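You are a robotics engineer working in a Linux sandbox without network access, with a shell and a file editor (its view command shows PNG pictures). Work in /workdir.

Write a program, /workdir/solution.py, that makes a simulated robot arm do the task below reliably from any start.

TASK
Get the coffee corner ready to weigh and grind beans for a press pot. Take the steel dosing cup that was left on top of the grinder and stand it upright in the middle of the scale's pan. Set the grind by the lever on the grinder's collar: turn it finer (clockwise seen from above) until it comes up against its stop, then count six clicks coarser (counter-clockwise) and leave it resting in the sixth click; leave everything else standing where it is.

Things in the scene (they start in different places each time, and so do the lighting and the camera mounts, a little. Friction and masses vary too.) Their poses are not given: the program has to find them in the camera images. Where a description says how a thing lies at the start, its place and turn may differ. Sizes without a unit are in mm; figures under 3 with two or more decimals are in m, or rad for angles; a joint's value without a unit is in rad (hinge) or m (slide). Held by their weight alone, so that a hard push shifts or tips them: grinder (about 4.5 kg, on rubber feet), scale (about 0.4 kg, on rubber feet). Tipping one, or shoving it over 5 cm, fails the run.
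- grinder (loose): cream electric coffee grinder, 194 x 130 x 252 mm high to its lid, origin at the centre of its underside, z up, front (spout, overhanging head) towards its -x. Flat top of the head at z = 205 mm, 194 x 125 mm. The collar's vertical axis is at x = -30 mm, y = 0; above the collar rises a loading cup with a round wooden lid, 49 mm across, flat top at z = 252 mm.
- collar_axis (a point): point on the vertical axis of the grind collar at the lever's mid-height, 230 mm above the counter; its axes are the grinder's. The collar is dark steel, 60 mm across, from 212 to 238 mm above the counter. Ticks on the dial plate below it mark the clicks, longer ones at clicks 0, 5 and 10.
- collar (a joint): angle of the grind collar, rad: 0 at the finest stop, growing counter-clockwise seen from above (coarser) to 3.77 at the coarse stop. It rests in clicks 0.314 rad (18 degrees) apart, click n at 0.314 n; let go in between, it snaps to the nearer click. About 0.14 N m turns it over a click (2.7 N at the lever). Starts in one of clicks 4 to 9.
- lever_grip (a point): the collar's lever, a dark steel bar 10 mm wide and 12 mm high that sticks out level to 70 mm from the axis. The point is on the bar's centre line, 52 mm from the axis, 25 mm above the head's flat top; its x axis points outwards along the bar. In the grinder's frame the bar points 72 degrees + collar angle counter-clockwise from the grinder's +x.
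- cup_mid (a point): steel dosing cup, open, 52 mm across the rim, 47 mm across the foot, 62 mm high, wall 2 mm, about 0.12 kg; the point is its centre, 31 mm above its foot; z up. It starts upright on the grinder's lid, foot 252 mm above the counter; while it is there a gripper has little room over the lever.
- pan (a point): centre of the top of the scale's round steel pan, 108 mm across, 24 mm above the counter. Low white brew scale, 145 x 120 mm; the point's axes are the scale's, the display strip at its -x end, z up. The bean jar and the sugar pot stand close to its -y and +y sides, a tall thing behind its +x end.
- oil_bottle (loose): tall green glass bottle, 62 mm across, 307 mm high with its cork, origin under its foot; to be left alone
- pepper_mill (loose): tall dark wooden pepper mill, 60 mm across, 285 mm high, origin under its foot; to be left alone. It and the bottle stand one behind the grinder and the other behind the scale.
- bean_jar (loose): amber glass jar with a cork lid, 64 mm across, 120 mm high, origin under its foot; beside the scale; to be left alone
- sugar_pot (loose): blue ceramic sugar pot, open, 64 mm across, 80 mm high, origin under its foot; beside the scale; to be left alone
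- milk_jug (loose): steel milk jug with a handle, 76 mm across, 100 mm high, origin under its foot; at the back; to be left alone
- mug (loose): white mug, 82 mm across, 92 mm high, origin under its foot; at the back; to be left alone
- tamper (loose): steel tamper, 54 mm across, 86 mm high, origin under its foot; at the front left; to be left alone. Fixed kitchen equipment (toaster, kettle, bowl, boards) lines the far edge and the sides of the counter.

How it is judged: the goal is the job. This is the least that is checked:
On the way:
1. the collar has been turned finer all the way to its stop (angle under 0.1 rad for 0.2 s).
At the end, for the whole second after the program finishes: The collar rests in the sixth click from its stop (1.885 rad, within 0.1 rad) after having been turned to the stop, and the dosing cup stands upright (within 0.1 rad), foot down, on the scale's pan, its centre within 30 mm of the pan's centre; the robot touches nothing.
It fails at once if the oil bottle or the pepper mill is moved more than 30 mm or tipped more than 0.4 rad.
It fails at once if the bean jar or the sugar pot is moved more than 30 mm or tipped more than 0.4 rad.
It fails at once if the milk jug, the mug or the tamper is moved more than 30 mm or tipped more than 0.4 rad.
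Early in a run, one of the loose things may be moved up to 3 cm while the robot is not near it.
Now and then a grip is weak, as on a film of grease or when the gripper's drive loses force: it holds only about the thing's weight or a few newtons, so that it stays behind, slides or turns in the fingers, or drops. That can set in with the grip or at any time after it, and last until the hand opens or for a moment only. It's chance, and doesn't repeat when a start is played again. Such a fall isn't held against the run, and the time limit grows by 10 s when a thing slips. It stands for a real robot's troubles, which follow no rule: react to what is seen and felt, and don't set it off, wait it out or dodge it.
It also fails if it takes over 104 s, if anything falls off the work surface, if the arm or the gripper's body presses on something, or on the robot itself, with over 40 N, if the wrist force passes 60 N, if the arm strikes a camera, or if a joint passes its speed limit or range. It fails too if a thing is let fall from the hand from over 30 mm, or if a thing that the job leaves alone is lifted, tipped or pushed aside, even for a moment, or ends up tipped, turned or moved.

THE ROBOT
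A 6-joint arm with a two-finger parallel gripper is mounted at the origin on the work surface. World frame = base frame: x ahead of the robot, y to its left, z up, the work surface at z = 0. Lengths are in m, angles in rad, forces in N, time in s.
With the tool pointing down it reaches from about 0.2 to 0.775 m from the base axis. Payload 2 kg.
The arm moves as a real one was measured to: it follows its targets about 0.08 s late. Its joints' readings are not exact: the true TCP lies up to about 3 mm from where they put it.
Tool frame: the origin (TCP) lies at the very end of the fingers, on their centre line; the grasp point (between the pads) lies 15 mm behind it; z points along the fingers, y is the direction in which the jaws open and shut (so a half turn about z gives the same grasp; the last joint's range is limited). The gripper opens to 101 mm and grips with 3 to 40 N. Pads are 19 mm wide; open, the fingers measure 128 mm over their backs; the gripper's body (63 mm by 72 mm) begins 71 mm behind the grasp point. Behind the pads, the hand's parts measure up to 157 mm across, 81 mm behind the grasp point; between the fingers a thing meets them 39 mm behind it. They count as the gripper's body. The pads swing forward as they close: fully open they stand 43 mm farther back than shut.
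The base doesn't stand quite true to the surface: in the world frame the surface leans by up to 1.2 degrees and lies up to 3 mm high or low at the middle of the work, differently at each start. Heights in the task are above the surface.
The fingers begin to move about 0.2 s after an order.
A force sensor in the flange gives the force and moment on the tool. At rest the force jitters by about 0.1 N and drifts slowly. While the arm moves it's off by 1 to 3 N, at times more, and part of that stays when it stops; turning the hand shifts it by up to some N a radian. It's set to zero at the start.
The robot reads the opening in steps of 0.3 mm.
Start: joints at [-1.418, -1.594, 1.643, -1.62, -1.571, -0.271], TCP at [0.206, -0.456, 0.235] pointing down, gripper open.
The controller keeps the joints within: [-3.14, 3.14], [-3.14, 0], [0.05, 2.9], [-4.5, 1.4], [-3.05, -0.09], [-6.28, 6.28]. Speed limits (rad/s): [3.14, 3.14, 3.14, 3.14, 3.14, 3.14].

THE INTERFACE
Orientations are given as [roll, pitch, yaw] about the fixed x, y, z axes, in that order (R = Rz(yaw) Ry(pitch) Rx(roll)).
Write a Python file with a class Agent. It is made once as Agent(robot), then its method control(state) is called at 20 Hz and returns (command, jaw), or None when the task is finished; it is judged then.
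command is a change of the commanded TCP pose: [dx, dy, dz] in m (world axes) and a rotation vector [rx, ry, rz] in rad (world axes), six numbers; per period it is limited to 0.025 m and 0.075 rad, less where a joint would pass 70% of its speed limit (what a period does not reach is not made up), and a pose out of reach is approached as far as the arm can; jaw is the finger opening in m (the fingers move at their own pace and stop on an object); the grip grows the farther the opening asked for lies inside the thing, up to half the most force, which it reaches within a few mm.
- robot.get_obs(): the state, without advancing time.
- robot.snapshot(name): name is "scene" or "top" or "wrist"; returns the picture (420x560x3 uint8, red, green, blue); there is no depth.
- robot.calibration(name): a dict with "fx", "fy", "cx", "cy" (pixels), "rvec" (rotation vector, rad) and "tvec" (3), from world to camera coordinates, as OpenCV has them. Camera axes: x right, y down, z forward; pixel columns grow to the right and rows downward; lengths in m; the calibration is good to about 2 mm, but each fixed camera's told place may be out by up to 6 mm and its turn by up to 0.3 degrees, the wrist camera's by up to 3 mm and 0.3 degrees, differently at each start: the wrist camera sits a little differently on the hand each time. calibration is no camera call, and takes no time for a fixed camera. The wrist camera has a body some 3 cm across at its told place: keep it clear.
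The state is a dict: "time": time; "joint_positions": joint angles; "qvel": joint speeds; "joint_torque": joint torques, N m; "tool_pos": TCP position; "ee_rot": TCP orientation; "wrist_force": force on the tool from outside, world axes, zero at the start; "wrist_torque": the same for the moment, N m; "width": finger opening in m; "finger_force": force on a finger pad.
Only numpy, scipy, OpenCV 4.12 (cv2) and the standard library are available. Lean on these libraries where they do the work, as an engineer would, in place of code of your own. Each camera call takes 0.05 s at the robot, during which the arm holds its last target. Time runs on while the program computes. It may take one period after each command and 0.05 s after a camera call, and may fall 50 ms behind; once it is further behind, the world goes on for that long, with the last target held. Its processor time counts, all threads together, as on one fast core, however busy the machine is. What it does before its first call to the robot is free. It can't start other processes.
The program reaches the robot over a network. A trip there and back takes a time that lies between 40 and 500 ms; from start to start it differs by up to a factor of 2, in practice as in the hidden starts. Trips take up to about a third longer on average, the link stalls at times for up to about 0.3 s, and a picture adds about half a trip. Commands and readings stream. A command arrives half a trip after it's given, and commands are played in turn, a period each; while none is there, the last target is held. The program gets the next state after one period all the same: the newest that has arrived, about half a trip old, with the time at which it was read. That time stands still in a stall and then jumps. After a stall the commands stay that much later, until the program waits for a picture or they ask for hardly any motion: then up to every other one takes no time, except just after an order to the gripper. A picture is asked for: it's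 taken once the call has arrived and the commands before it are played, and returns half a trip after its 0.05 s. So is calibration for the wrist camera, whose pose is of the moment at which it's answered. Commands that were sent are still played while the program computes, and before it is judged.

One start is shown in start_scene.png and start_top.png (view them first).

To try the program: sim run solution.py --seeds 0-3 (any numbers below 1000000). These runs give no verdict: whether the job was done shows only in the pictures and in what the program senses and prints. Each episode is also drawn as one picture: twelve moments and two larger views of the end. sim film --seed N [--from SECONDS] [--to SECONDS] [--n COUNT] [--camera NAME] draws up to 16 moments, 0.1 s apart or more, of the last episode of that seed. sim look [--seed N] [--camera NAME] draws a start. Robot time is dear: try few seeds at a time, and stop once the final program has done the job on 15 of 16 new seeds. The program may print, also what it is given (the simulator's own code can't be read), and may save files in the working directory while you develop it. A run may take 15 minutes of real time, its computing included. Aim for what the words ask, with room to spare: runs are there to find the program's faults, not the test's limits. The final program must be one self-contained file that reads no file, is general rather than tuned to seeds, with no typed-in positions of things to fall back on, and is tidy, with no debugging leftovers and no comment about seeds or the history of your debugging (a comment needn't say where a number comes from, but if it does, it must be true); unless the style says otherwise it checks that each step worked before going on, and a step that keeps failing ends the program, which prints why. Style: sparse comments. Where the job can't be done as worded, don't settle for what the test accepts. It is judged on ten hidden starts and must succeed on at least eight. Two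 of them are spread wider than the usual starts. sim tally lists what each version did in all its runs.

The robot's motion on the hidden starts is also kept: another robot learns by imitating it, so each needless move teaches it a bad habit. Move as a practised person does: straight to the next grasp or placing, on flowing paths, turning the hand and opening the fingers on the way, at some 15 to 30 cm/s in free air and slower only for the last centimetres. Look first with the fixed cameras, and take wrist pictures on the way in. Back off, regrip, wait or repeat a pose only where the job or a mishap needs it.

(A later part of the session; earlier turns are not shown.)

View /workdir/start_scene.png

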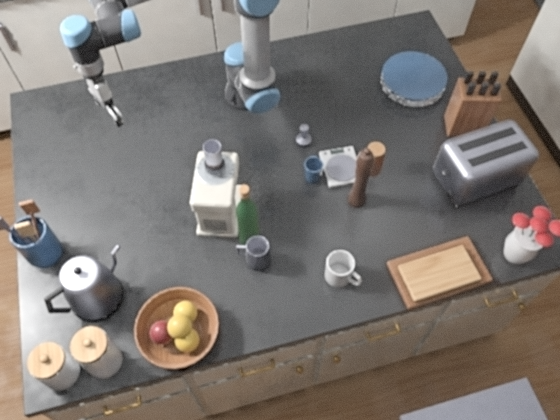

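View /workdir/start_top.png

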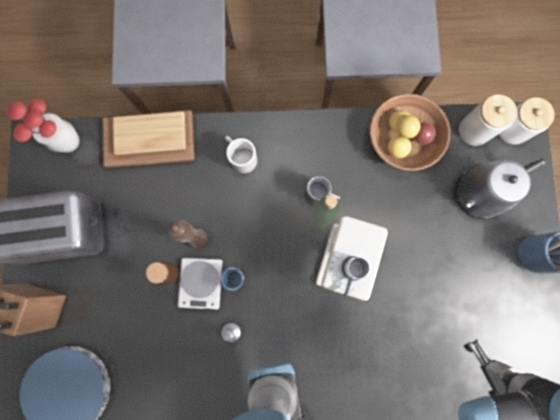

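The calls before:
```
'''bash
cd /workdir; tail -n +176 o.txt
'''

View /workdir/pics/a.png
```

```text
lgrip 18.59 e [-0.13  0.    4.42] z 229.4 yaw -140.1 F [-0.24 -6.64 -1.19] M [ 0.25 -0.02 -0.03] w 30.1 ff 0.0
lgrip 18.68 e [-0.02  0.    1.5 ] z 226.5 yaw -140.1 F [-0.18 -6.34  0.05] M [ 0.24 -0.01 -0.02] w 30.1 ff 0.0
lgrip 18.78 e [-0.06  0.01  0.08] z 225.0 yaw -140.1 F [-0.39 -6.64 -0.11] M [ 0.24 -0.02 -0.03] w 30.1 ff 0.0
lgrip 18.89 e [-0.01  0.01 -0.02] z 224.9 yaw -140.1 F [-0.41 -6.94 -0.25] M [ 0.22 -0.03 -0.02] w 30.1 ff 0.0
lgrip 19.00 e [ 0.  0. -0.] z 225.0 yaw -140.1 F [ 0.02 -7.14 -0.04] M [ 0.24 -0.01 -0.03] w 22.7 ff 0.0
lgrip 19.09 e [ 0.  0. -0.] z 225.0 yaw -140.1 F [ 0.34 -6.73 -1.69] M [-0.14  0.13 -0.04] w 11.4 ff 1.0
lgrip 19.19 e [-0.17  0.21  0.07] z 225.0 yaw -140.1 F [ 0.59 -4.07 -2.37] M [-0.67  0.3  -0.09] w 9.7 ff 8.7
lgrip 19.28 e [-0.17  0.21  0.07] z 225.0 yaw -140.1 F [ 0.72 -4.02 -2.48] M [-0.66  0.29 -0.12] w 9.7 ff 8.7
lgrip 19.39 e [-0.17  0.21  0.08] z 225.0 yaw -140.1 F [ 0.43 -4.03 -2.54] M [-0.66  0.3  -0.09] w 9.7 ff 8.7
turn 19.82 e [ 0.24 -0.31  0.08] z 225.0 yaw -140.1 F [ 0.65 -4.18 -2.55] M [-0.67  0.3  -0.12] w 9.7 ff 8.7
turn 19.93 e [ 1.04 -1.33  0.08] z 225.0 yaw -140.1 F [ 0.57 -4.42 -2.58] M [-0.63  0.28 -0.11] w 9.7 ff 8.7
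turn 20.02 e [ 2.24 -2.99  0.08] z 225.0 yaw -140.6 F [ 0.24 -5.21 -1.6 ] M [-0.31  0.21 -0.13] w 9.7 ff 9.0
turn 20.12 e [ 3.72 -5.44  0.07] z 225.0 yaw -141.8 F [-0.26 -8.03 -0.62] M [ 0.45  0.01 -0.19] w 9.7 ff 9.8
turn 20.22 e [ 4.84 -7.96  0.06] z 225.0 yaw -144.0 F [ -0.65 -12.45   1.44] M [ 1.78 -0.32 -0.24] w 9.7 ff 11.8
turn 20.32 e [ 5.13 -9.75  0.05] z 225.0 yaw -147.7 F [ -4.03 -19.32   4.73] M [ 3.79 -0.99 -0.37] w 9.7 ff 15.6
turn 20.41 e [  4.66 -10.7    0.04] z 225.0 yaw -151.9 F [ -3.41 -16.41   3.51] M [ 3.02 -0.77 -0.57] w 9.7 ff 21.5
turn 20.52 e [  3.55 -10.57   0.03] z 225.0 yaw -157.1 F [ -4.57 -15.69   2.81] M [ 2.62 -1.27 -0.77] w 9.9 ff 28.9
turn 20.62 e [  2.46 -10.52  -0.01] z 224.9 yaw -161.9 F [ 10.97   7.62 -14.16] M [-4.96  3.94 -0.77] w 9.9 ff 29.9
turn 20.73 e [ 0.5  -9.17  0.15] z 225.1 yaw -167.2 F [ 7.46 -3.72 -6.59] M [-1.41  2.97 -0.53] w 9.9 ff 21.0
turn 20.82 e [ -0.3  -10.26   0.14] z 225.1 yaw -171.6 F [  8.82 -11.2   -6.82] M [ 0.76  3.49 -0.72] w 9.9 ff 26.8
turn 20.91 e [ -1.1  -11.4    0.16] z 225.1 yaw -176.1 F [  8.07 -17.5   -5.72] M [ 2.76  3.47 -0.87] w 9.9 ff 33.4
turn 21.02 e [ -1.6  -11.23   0.17] z 225.1 yaw 179.0 F [  0.69 -15.68  -3.13] M [ 2.29  1.18 -1.09] w 10.2 ff 38.0
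turn 21.12 e [-2.82 -9.4   0.26] z 225.2 yaw 174.2 F [ 6.95 -1.36 -8.75] M [-2.17  3.65 -0.55] w 10.5 ff 20.3
turn 21.23 e [-4.02 -9.05  0.25] z 225.2 yaw 169.0 F [  9.7   -9.91 -11.74] M [ 0.29  4.9  -0.69] w 10.5 ff 24.6
turn 21.32 e [-5.22 -9.77  0.26] z 225.2 yaw 164.5 F [ 13.41 -16.28 -13.63] M [ 2.63  5.67 -0.86] w 10.5 ff 31.6
turn 21.42 e [-5.69 -9.65  0.35] z 225.3 yaw 159.6 F [  4.91 -15.09  -9.6 ] M [ 2.36  3.18 -1.08] w 10.5 ff 37.7
turn 21.52 e [-6.11 -8.05  0.38] z 225.3 yaw 154.8 F [ 6.97 -3.65 -9.45] M [-1.68  3.95 -0.51] w 10.8 ff 19.7
turn 21.62 e [-7.09 -6.92  0.37] z 225.3 yaw 149.5 F [ 11.07 -10.27 -13.09] M [ 0.68  5.64 -0.58] w 10.8 ff 21.6
turn 21.72 e [-8.57 -7.01  0.36] z 225.3 yaw 145.1 F [ 12.63 -18.93 -16.9 ] M [ 3.45  6.33 -0.71] w 10.8 ff 27.6
turn 21.81 e [-9.23 -7.1   0.46] z 225.4 yaw 140.6 F [  5.74 -17.26 -12.68] M [ 3.13  4.15 -0.95] w 11.1 ff 35.7
turn 21.92 e [-8.75 -5.26  0.52] z 225.5 yaw 135.4 F [  5.99  -2.31 -10.61] M [-1.56  4.22 -0.52] w 11.1 ff 18.9
turn 22.02 e [-9.54 -4.09  0.51] z 225.5 yaw 130.5 F [ 10.41  -9.62 -12.89] M [ 0.83  5.86 -0.55] w 11.1 ff 20.1
turn 22.12 e [-10.55  -3.15   0.54] z 225.5 yaw 125.3 F [ 12.51 -20.09 -17.39] M [ 4.09  6.86 -0.71] w 11.1 ff 27.0
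turn 22.15 e [-13.82  -4.23   0.56] z 225.5 yaw 124.1 F [ 11.03 -19.96 -17.12] M [ 4.2   6.14 -0.77] w 11.1 ff 29.2
turn 22.15 e [-18.05  -5.48   0.56] z 225.5 yaw 124.1 F [ 11.03 -19.96 -17.12] M [ 4.2   6.14 -0.77] w 11.1 ff 29.2
turn 22.43 e [-14.4   -2.44   0.79] z 225.7 yaw 116.4 F [ 4.34  0.59 -9.  ] M [-2.15  4.15 -0.38] w 11.1 ff 16.4
turn 22.52 e [-17.18  -2.03   0.84] z 225.8 yaw 114.0 F [ 8.97 -3.32 -9.63] M [-0.86  5.45 -0.47] w 10.8 ff 19.7
turn 22.62 e [-18.37  -0.37   0.81] z 225.8 yaw 109.5 F [ 11.45 -14.67 -16.26] M [ 2.46  6.63 -0.65] w 11.1 ff 25.6
turn 22.72 e [-19.24   1.32   0.91] z 225.9 yaw 104.7 F [ 10.1  -19.81 -18.35] M [ 4.62  6.4  -0.85] w 11.1 ff 32.4
turn 22.82 e [-18.78   2.31   0.87] z 225.8 yaw 99.8 F [ 5.22 -4.62 -2.53] M [-0.35  4.49 -0.82] w 11.1 ff 30.2
turn 22.90 e [-18.17   3.82   1.13] z 226.1 yaw 95.7 F [  7.33  -4.15 -11.41] M [-0.17  5.36 -0.41] w 11.1 ff 16.8
turn 23.02 e [-17.38   6.29   1.07] z 226.0 yaw 89.7 F [ 12.44 -14.95 -14.74] M [ 3.2   7.15 -0.65] w 11.1 ff 25.6
turn 23.12 e [-16.33   7.04   1.16] z 226.1 yaw 84.8 F [  7.7  -18.99 -18.27] M [ 4.79  5.66 -0.9 ] w 11.1 ff 33.3
turn 23.22 e [-12.96   6.59   1.13] z 226.1 yaw 80.4 F [  1.51   1.01 -10.15] M [-1.41  3.76 -0.49] w 11.1 ff 19.9
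turn 23.32 e [-9.02  6.01  1.38] z 226.3 yaw 75.5 F [  7.89  -6.33 -12.79] M [ 1.17  5.76 -0.44] w 11.1 ff 18.6
turn 23.42 e [-5.75  5.72  1.51] z 226.5 yaw 71.0 F [ 10.63 -14.23 -17.28] M [ 3.84  6.6  -0.62] w 11.1 ff 24.9
turn 23.51 e [-3.25  5.22  1.58] z 226.5 yaw 67.7 F [ 10.85 -16.43 -15.67] M [ 4.51  6.55 -0.73] w 11.1 ff 28.7
turn 23.62 e [-1.1   3.92  1.44] z 226.4 yaw 65.4 F [  7.74 -13.21 -14.24] M [ 3.68  5.84 -0.82] w 11.1 ff 31.9
turn 23.73 e [0.9  2.32 1.45] z 226.4 yaw 64.1 F [  2.76   1.94 -11.29] M [-1.14  4.25 -0.39] w 11.1 ff 16.4
stop 24.36 e [1.57 1.25 1.23] z 226.2 yaw 63.7 F [ 3.97  6.32 -4.95] M [-2.61  4.28 -0.31] w 10.2 ff 16.2
stop 24.45 e [1.29 1.39 1.22] z 226.2 yaw 63.7 F [ 3.89  6.59 -4.95] M [-2.62  4.25 -0.31] w 10.2 ff 16.1
stop 24.55 e [1.08 1.51 1.23] z 226.2 yaw 63.6 F [ 4.15  6.26 -5.1 ] M [-2.51  4.29 -0.32] w 10.2 ff 16.3
stop 24.65 e [1.   1.58 1.23] z 226.2 yaw 63.3 F [ 4.08  4.99 -5.86] M [-2.34  4.34 -0.3 ] w 10.2 ff 16.6
stop 24.76 e [0.99 1.62 1.23] z 226.2 yaw 62.9 F [ 4.15  3.96 -5.64] M [-2.16  4.37 -0.34] w 10.2 ff 16.9
stop 24.85 e [0.94 1.68 1.25] z 226.2 yaw 62.6 F [ 4.18  4.16 -5.88] M [-2.    4.41 -0.34] w 10.2 ff 17.2
stop 24.96 e [0.93 1.72 1.25] z 226.2 yaw 62.3 F [ 4.39  3.27 -6.12] M [-1.81  4.46 -0.34] w 10.2 ff 17.5
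stop 25.05 e [0.87 1.8  1.26] z 226.2 yaw 61.9 F [ 4.42  3.46 -6.34] M [-1.63  4.49 -0.34] w 10.2 ff 17.9
stop 25.15 e [0.84 1.85 1.28] z 226.2 yaw 61.6 F [ 4.57  2.74 -6.42] M [-1.45  4.55 -0.37] w 10.2 ff 18.3
stop 25.26 e [0.82 1.91 1.27] z 226.2 yaw 61.2 F [ 4.5   2.09 -6.78] M [-1.22  4.58 -0.4 ] w 10.2 ff 18.7
stop 25.36 e [0.79 1.96 1.29] z 226.2 yaw 60.9 F [ 4.97  1.39 -7.07] M [-1.06  4.63 -0.38] w 10.2 ff 19.1
stop 25.45 e [0.73 2.03 1.3 ] z 226.2 yaw 60.6 F [ 5.13  1.08 -7.49] M [-0.88  4.64 -0.41] w 10.2 ff 19.5
stop 25.56 e [0.72 2.08 1.31] z 226.3 yaw 60.2 F [ 5.01  0.16 -7.76] M [-0.65  4.68 -0.42] w 10.2 ff 20.0
stop 25.63 e [0.63 2.16 1.31] z 226.3 yaw 60.0 F [ 4.88  0.04 -8.23] M [-0.52  4.71 -0.44] w 10.2 ff 20.3
stop 25.76 e [0.66 2.19 1.33] z 226.3 yaw 59.5 F [ 5.43 -0.82 -9.07] M [-0.29  4.74 -0.44] w 10.2 ff 20.8
stop 25.78 e [0.45 2.33 1.33] z 226.3 yaw 59.4 F [ 5.57 -0.94 -8.99] M [-0.24  4.76 -0.44] w 10.2 ff 20.9
stop 25.78 e [0.19 2.49 1.33] z 226.3 yaw 59.4 F [ 5.57 -0.94 -8.99] M [-0.24  4.76 -0.44] w 10.2 ff 20.9
stop 26.06 e [0.3  2.48 1.34] z 226.3 yaw 58.9 F [ 5.13 -1.4  -9.43] M [-0.03  4.78 -0.45] w 10.2 ff 21.4
stop 26.13 e [0.13 2.61 1.35] z 226.3 yaw 58.8 F [ 5.17 -1.62 -8.86] M [ 0.07  4.79 -0.47] w 10.2 ff 21.6
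stop 26.25 e [0.13 2.65 1.36] z 226.3 yaw 58.4 F [ 5.28 -2.24 -9.26] M [ 0.28  4.81 -0.5 ] w 10.2 ff 22.0
stop 26.35 e [0.1  2.7  1.37] z 226.3 yaw 58.1 F [ 5.27 -2.6  -9.14] M [ 0.42  4.85 -0.49] w 10.2 ff 22.3
stop 26.46 e [0.1  2.74 1.38] z 226.3 yaw 57.7 F [ 5.23 -3.38 -9.65] M [ 0.59  4.89 -0.5 ] w 10.2 ff 22.7
stop 26.55 e [0.06 2.8  1.39] z 226.3 yaw 57.4 F [ 5.32 -3.65 -9.41] M [ 0.73  4.88 -0.48] w 10.2 ff 22.9
stop 26.65 e [0.05 2.85 1.4 ] z 226.3 yaw 57.0 F [ 5.44 -4.1  -9.77] M [ 0.86  4.89 -0.52] w 10.2 ff 23.2
stop 26.74 e [0.01 2.9  1.41] z 226.4 yaw 56.7 F [ 5.41 -4.48 -9.9 ] M [ 1.    4.93 -0.52] w 10.2 ff 23.5
stop 26.85 e [0.01 2.94 1.42] z 226.4 yaw 56.3 F [  5.21  -5.26 -10.32] M [ 1.16  4.95 -0.54] w 10.2 ff 23.8
stop 26.92 e [-0.08  3.03  1.43] z 226.4 yaw 56.1 F [  5.62  -5.13 -10.29] M [ 1.25  4.95 -0.54] w 10.2 ff 24.0
stop 26.92 e [-0.34  3.21  1.43] z 226.4 yaw 56.1 F [  5.62  -5.13 -10.29] M [ 1.25  4.95 -0.54] w 10.2 ff 24.0
stop 27.16 e [-0.02  3.07  1.46] z 226.4 yaw 55.3 F [  5.88  -5.92 -10.93] M [ 1.6   4.99 -0.55] w 10.2 ff 24.7
stop 27.26 e [0.21 2.94 1.46] z 226.4 yaw 55.0 F [  6.51  -6.3  -10.85] M [ 1.71  5.   -0.56] w 10.2 ff 24.9
stop 27.36 e [0.43 2.81 1.47] z 226.4 yaw 54.6 F [  6.03  -6.85 -11.08] M [ 1.83  4.99 -0.57] w 10.2 ff 25.2
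stop 27.45 e [0.65 2.67 1.49] z 226.4 yaw 54.3 F [  6.18  -7.09 -11.87] M [ 1.98  5.02 -0.57] w 10.2 ff 25.5
stop 27.55 e [0.85 2.54 1.5 ] z 226.4 yaw 54.0 F [  6.2   -7.7  -11.84] M [ 2.09  5.01 -0.58] w 10.2 ff 25.7
back 27.99 e [1.41 2.12 1.5 ] z 226.4 yaw 54.0 F [  6.06  -7.13 -11.46] M [ 1.88  4.99 -0.56] w 10.2 ff 25.0
back 28.10 e [2.75 0.94 1.43] z 226.4 yaw 54.0 F [ 4.95  3.21 -8.18] M [-1.27  4.54 -0.36] w 10.2 ff 18.5
back 28.20 e [ 4.86 -0.54  1.43] z 226.4 yaw 54.4 F [ 5.79  1.71 -7.27] M [-1.03  4.92 -0.3 ] w 10.2 ff 16.1
back 28.29 e [ 7.4  -1.88  1.42] z 226.4 yaw 55.5 F [ 6.09  1.77 -8.1 ] M [-1.04  4.89 -0.32] w 10.2 ff 16.2
back 28.39 e [ 9.57 -2.57  1.38] z 226.3 yaw 57.8 F [ 5.73  2.59 -7.77] M [-1.11  4.81 -0.31] w 10.2 ff 17.0
back 28.42 e [13.06 -3.69  1.36] z 226.3 yaw 58.6 F [ 4.77  1.52 -8.41] M [-1.1   4.77 -0.33] w 10.2 ff 17.3
back 28.42 e [17.31 -4.84  1.36] z 226.3 yaw 58.6 F [ 4.77  1.52 -8.41] M [-1.1   4.77 -0.33] w 10.2 ff 17.3
back 28.69 e [16.12 -3.42  0.93] z 225.9 yaw 65.1 F [ 1.13  6.   -3.02] M [-2.44  3.24 -0.25] w 9.9 ff 14.0
back 28.80 e [20.02 -3.7   0.9 ] z 225.9 yaw 66.0 F [ 0.04  9.36 -2.61] M [-3.43  3.04 -0.27] w 9.9 ff 13.2
back 28.89 e [21.5  -3.21  0.77] z 225.7 yaw 69.7 F [-6.56 12.11 -0.71] M [-4.47  1.11 -0.21] w 9.7 ff 10.1
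back 29.00 e [21.23 -2.04  0.65] z 225.6 yaw 74.8 F [-10.68  12.3   -0.84] M [-4.4  -0.41  0.06] w 9.7 ff 10.9
back 29.10 e [20.37 -0.09  0.71] z 225.7 yaw 79.7 F [-11.69  -5.   -10.39] M [ 0.89 -0.8  -0.05] w 9.7 ff 9.9
back 29.20 e [20.01  1.65  0.77] z 225.7 yaw 84.6 F [-13.34  -3.    -7.12] M [-0.06 -0.86 -0.18] w 9.7 ff 9.2
back 29.29 e [20.53  3.16  0.69] z 225.6 yaw 89.0 F [-13.42   2.66  -2.17] M [-2.28 -1.08 -0.05] w 9.7 ff 9.2
back 29.38 e [21.23  4.67  0.63] z 225.6 yaw 93.5 F [-14.15   9.65   1.83] M [-4.48 -1.35  0.13] w 9.7 ff 12.4
back 29.49 e [20.28  6.33  0.55] z 225.5 yaw 98.7 F [-13.79   6.08   0.28] M [-3.56 -1.65  0.34] w 9.7 ff 19.9
back 29.60 e [19.13  7.91  0.5 ] z 225.4 yaw 104.0 F [-13.13   3.51   1.45] M [-2.89 -1.46  0.58] w 9.9 ff 27.4
back 29.68 e [17.77  9.91  0.57] z 225.5 yaw 108.0 F [ -7.77 -13.77  -9.88] M [2.68 0.19 0.3 ] w 9.9 ff 19.0
back 29.80 e [16.17 11.3   0.57] z 225.5 yaw 113.7 F [-6.95 -6.89 -5.55] M [0.42 0.35 0.35] w 9.9 ff 19.3
back 29.89 e [16.05 13.14  0.54] z 225.5 yaw 118.2 F [-7.19  0.92 -0.73] M [-2.13  0.25  0.5 ] w 9.9 ff 24.1
back 29.98 e [15.55 14.7   0.48] z 225.4 yaw 122.6 F [-8.93  2.35 -0.59] M [-2.41 -0.33  0.66] w 9.9 ff 30.5
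back 30.10 e [13.57 15.24  0.38] z 225.3 yaw 128.3 F [ -5.59  -8.52 -12.44] M [1.25 1.25 0.82] w 10.2 ff 35.6
back 30.15 e [12.61 17.44  0.41] z 225.4 yaw 130.7 F [ -0.32 -18.62 -11.75] M [3.5  2.19 0.46] w 10.2 ff 23.4
back 30.15 e [14.2  21.23  0.41] z 225.4 yaw 130.7 F [ -0.32 -18.62 -11.75] M [3.5  2.19 0.46] w 10.2 ff 23.4
back 30.38 e [ 8.56 17.87  0.4 ] z 225.3 yaw 142.1 F [ 0.7   0.14 -3.92] M [-2.16  2.36  0.73] w 10.2 ff 33.0
back 30.48 e [ 6.74 15.65  0.32] z 225.3 yaw 146.9 F [-3.68 -2.16 -2.3 ] M [-1.66  0.7   0.92] w 10.2 ff 38.0
back 30.59 e [ 3.53 11.26  0.22] z 225.2 yaw 152.2 F [  5.19 -17.64 -10.59] M [3.27 3.7  0.45] w 10.5 ff 22.2
back 30.69 e [1.56 7.88 0.26] z 225.2 yaw 156.9 F [  8.99 -11.57 -10.48] M [1.23 4.44 0.55] w 10.5 ff 24.9
back 30.80 e [0.2  4.92 0.24] z 225.2 yaw 161.3 F [ 9.49 -4.91 -9.36] M [-0.92  4.56  0.67] w 10.5 ff 30.5
back 30.90 e [-0.54  3.04  0.24] z 225.2 yaw 163.9 F [10.15 -2.78 -9.9 ] M [-1.69  4.78  0.74] w 10.5 ff 33.4
back 30.99 e [-0.76  1.79  0.22] z 225.2 yaw 165.2 F [ 7.04 -4.14 -8.05] M [-1.21  3.75  0.76] w 10.5 ff 33.6
out 31.48 e [-1.33 -0.89  0.22] z 225.2 yaw 165.9 F [  9.69 -20.55 -11.22] M [4.08 4.65 0.14] w 9.9 ff 15.1
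out 31.57 e [-1.32 -0.99  0.21] z 225.2 yaw 165.9 F [  9.62 -21.6  -11.57] M [4.38 4.59 0.16] w 9.9 ff 14.8
out 31.68 e [-1.32 -1.05  0.21] z 225.2 yaw 165.9 F [ 10.13 -21.7  -11.5 ] M [4.42 4.69 0.14] w 9.9 ff 14.7
out 31.77 e [-1.03 -0.78  0.09] z 225.0 yaw 165.9 F [ -0.72 -12.29   1.65] M [ 1.65  1.26 -0.  ] w 14.2 ff 2.4
out 31.82 e [-0.29 -0.21 -0.01] z 224.9 yaw 165.9 F [-5.46 -8.74 -0.44] M [ 0.26 -0.19 -0.07] w 20.4 ff 0.0
out 31.82 e [-0.29 -0.21 -1.41] z 224.9 yaw 165.9 F [-5.46 -8.74 -0.44] M [ 0.26 -0.19 -0.07] w 20.4 ff 0.0
out 32.07 e [-0.   -0.   -7.45] z 224.9 yaw 165.9 F [-5.39 -9.07  0.01] M [ 0.3  -0.18 -0.06] w 30.1 ff 0.0
out 32.17 e [ -0.     0.01 -19.41] z 224.9 yaw 165.9 F [-5.23 -9.18 -0.03] M [ 0.31 -0.19 -0.08] w 30.1 ff 0.0
out 32.27 e [ -0.06   0.   -35.14] z 225.4 yaw 165.9 F [-5.22 -9.22  0.12] M [ 0.31 -0.18 -0.06] w 30.1 ff 0.0
out 32.38 e [ -0.14   0.01 -45.26] z 229.0 yaw 165.9 F [-5.21 -9.33  0.56] M [ 0.29 -0.2  -0.09] w 30.1 ff 0.0
out 32.47 e [ -0.15   0.01 -45.16] z 237.0 yaw 165.9 F [-4.22 -9.13  0.3 ] M [ 0.3  -0.15 -0.05] w 30.1 ff 0.0
out 32.58 e [ -0.05   0.   -32.44] z 252.3 yaw 165.9 F [-4.92 -9.28  0.1 ] M [ 0.3  -0.19 -0.07] w 30.1 ff 0.0
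out 32.67 e [  0.11  -0.   -18.46] z 266.5 yaw 165.9 F [-5.21 -9.65  0.56] M [ 0.31 -0.19 -0.09] w 30.1 ff 0.0
```

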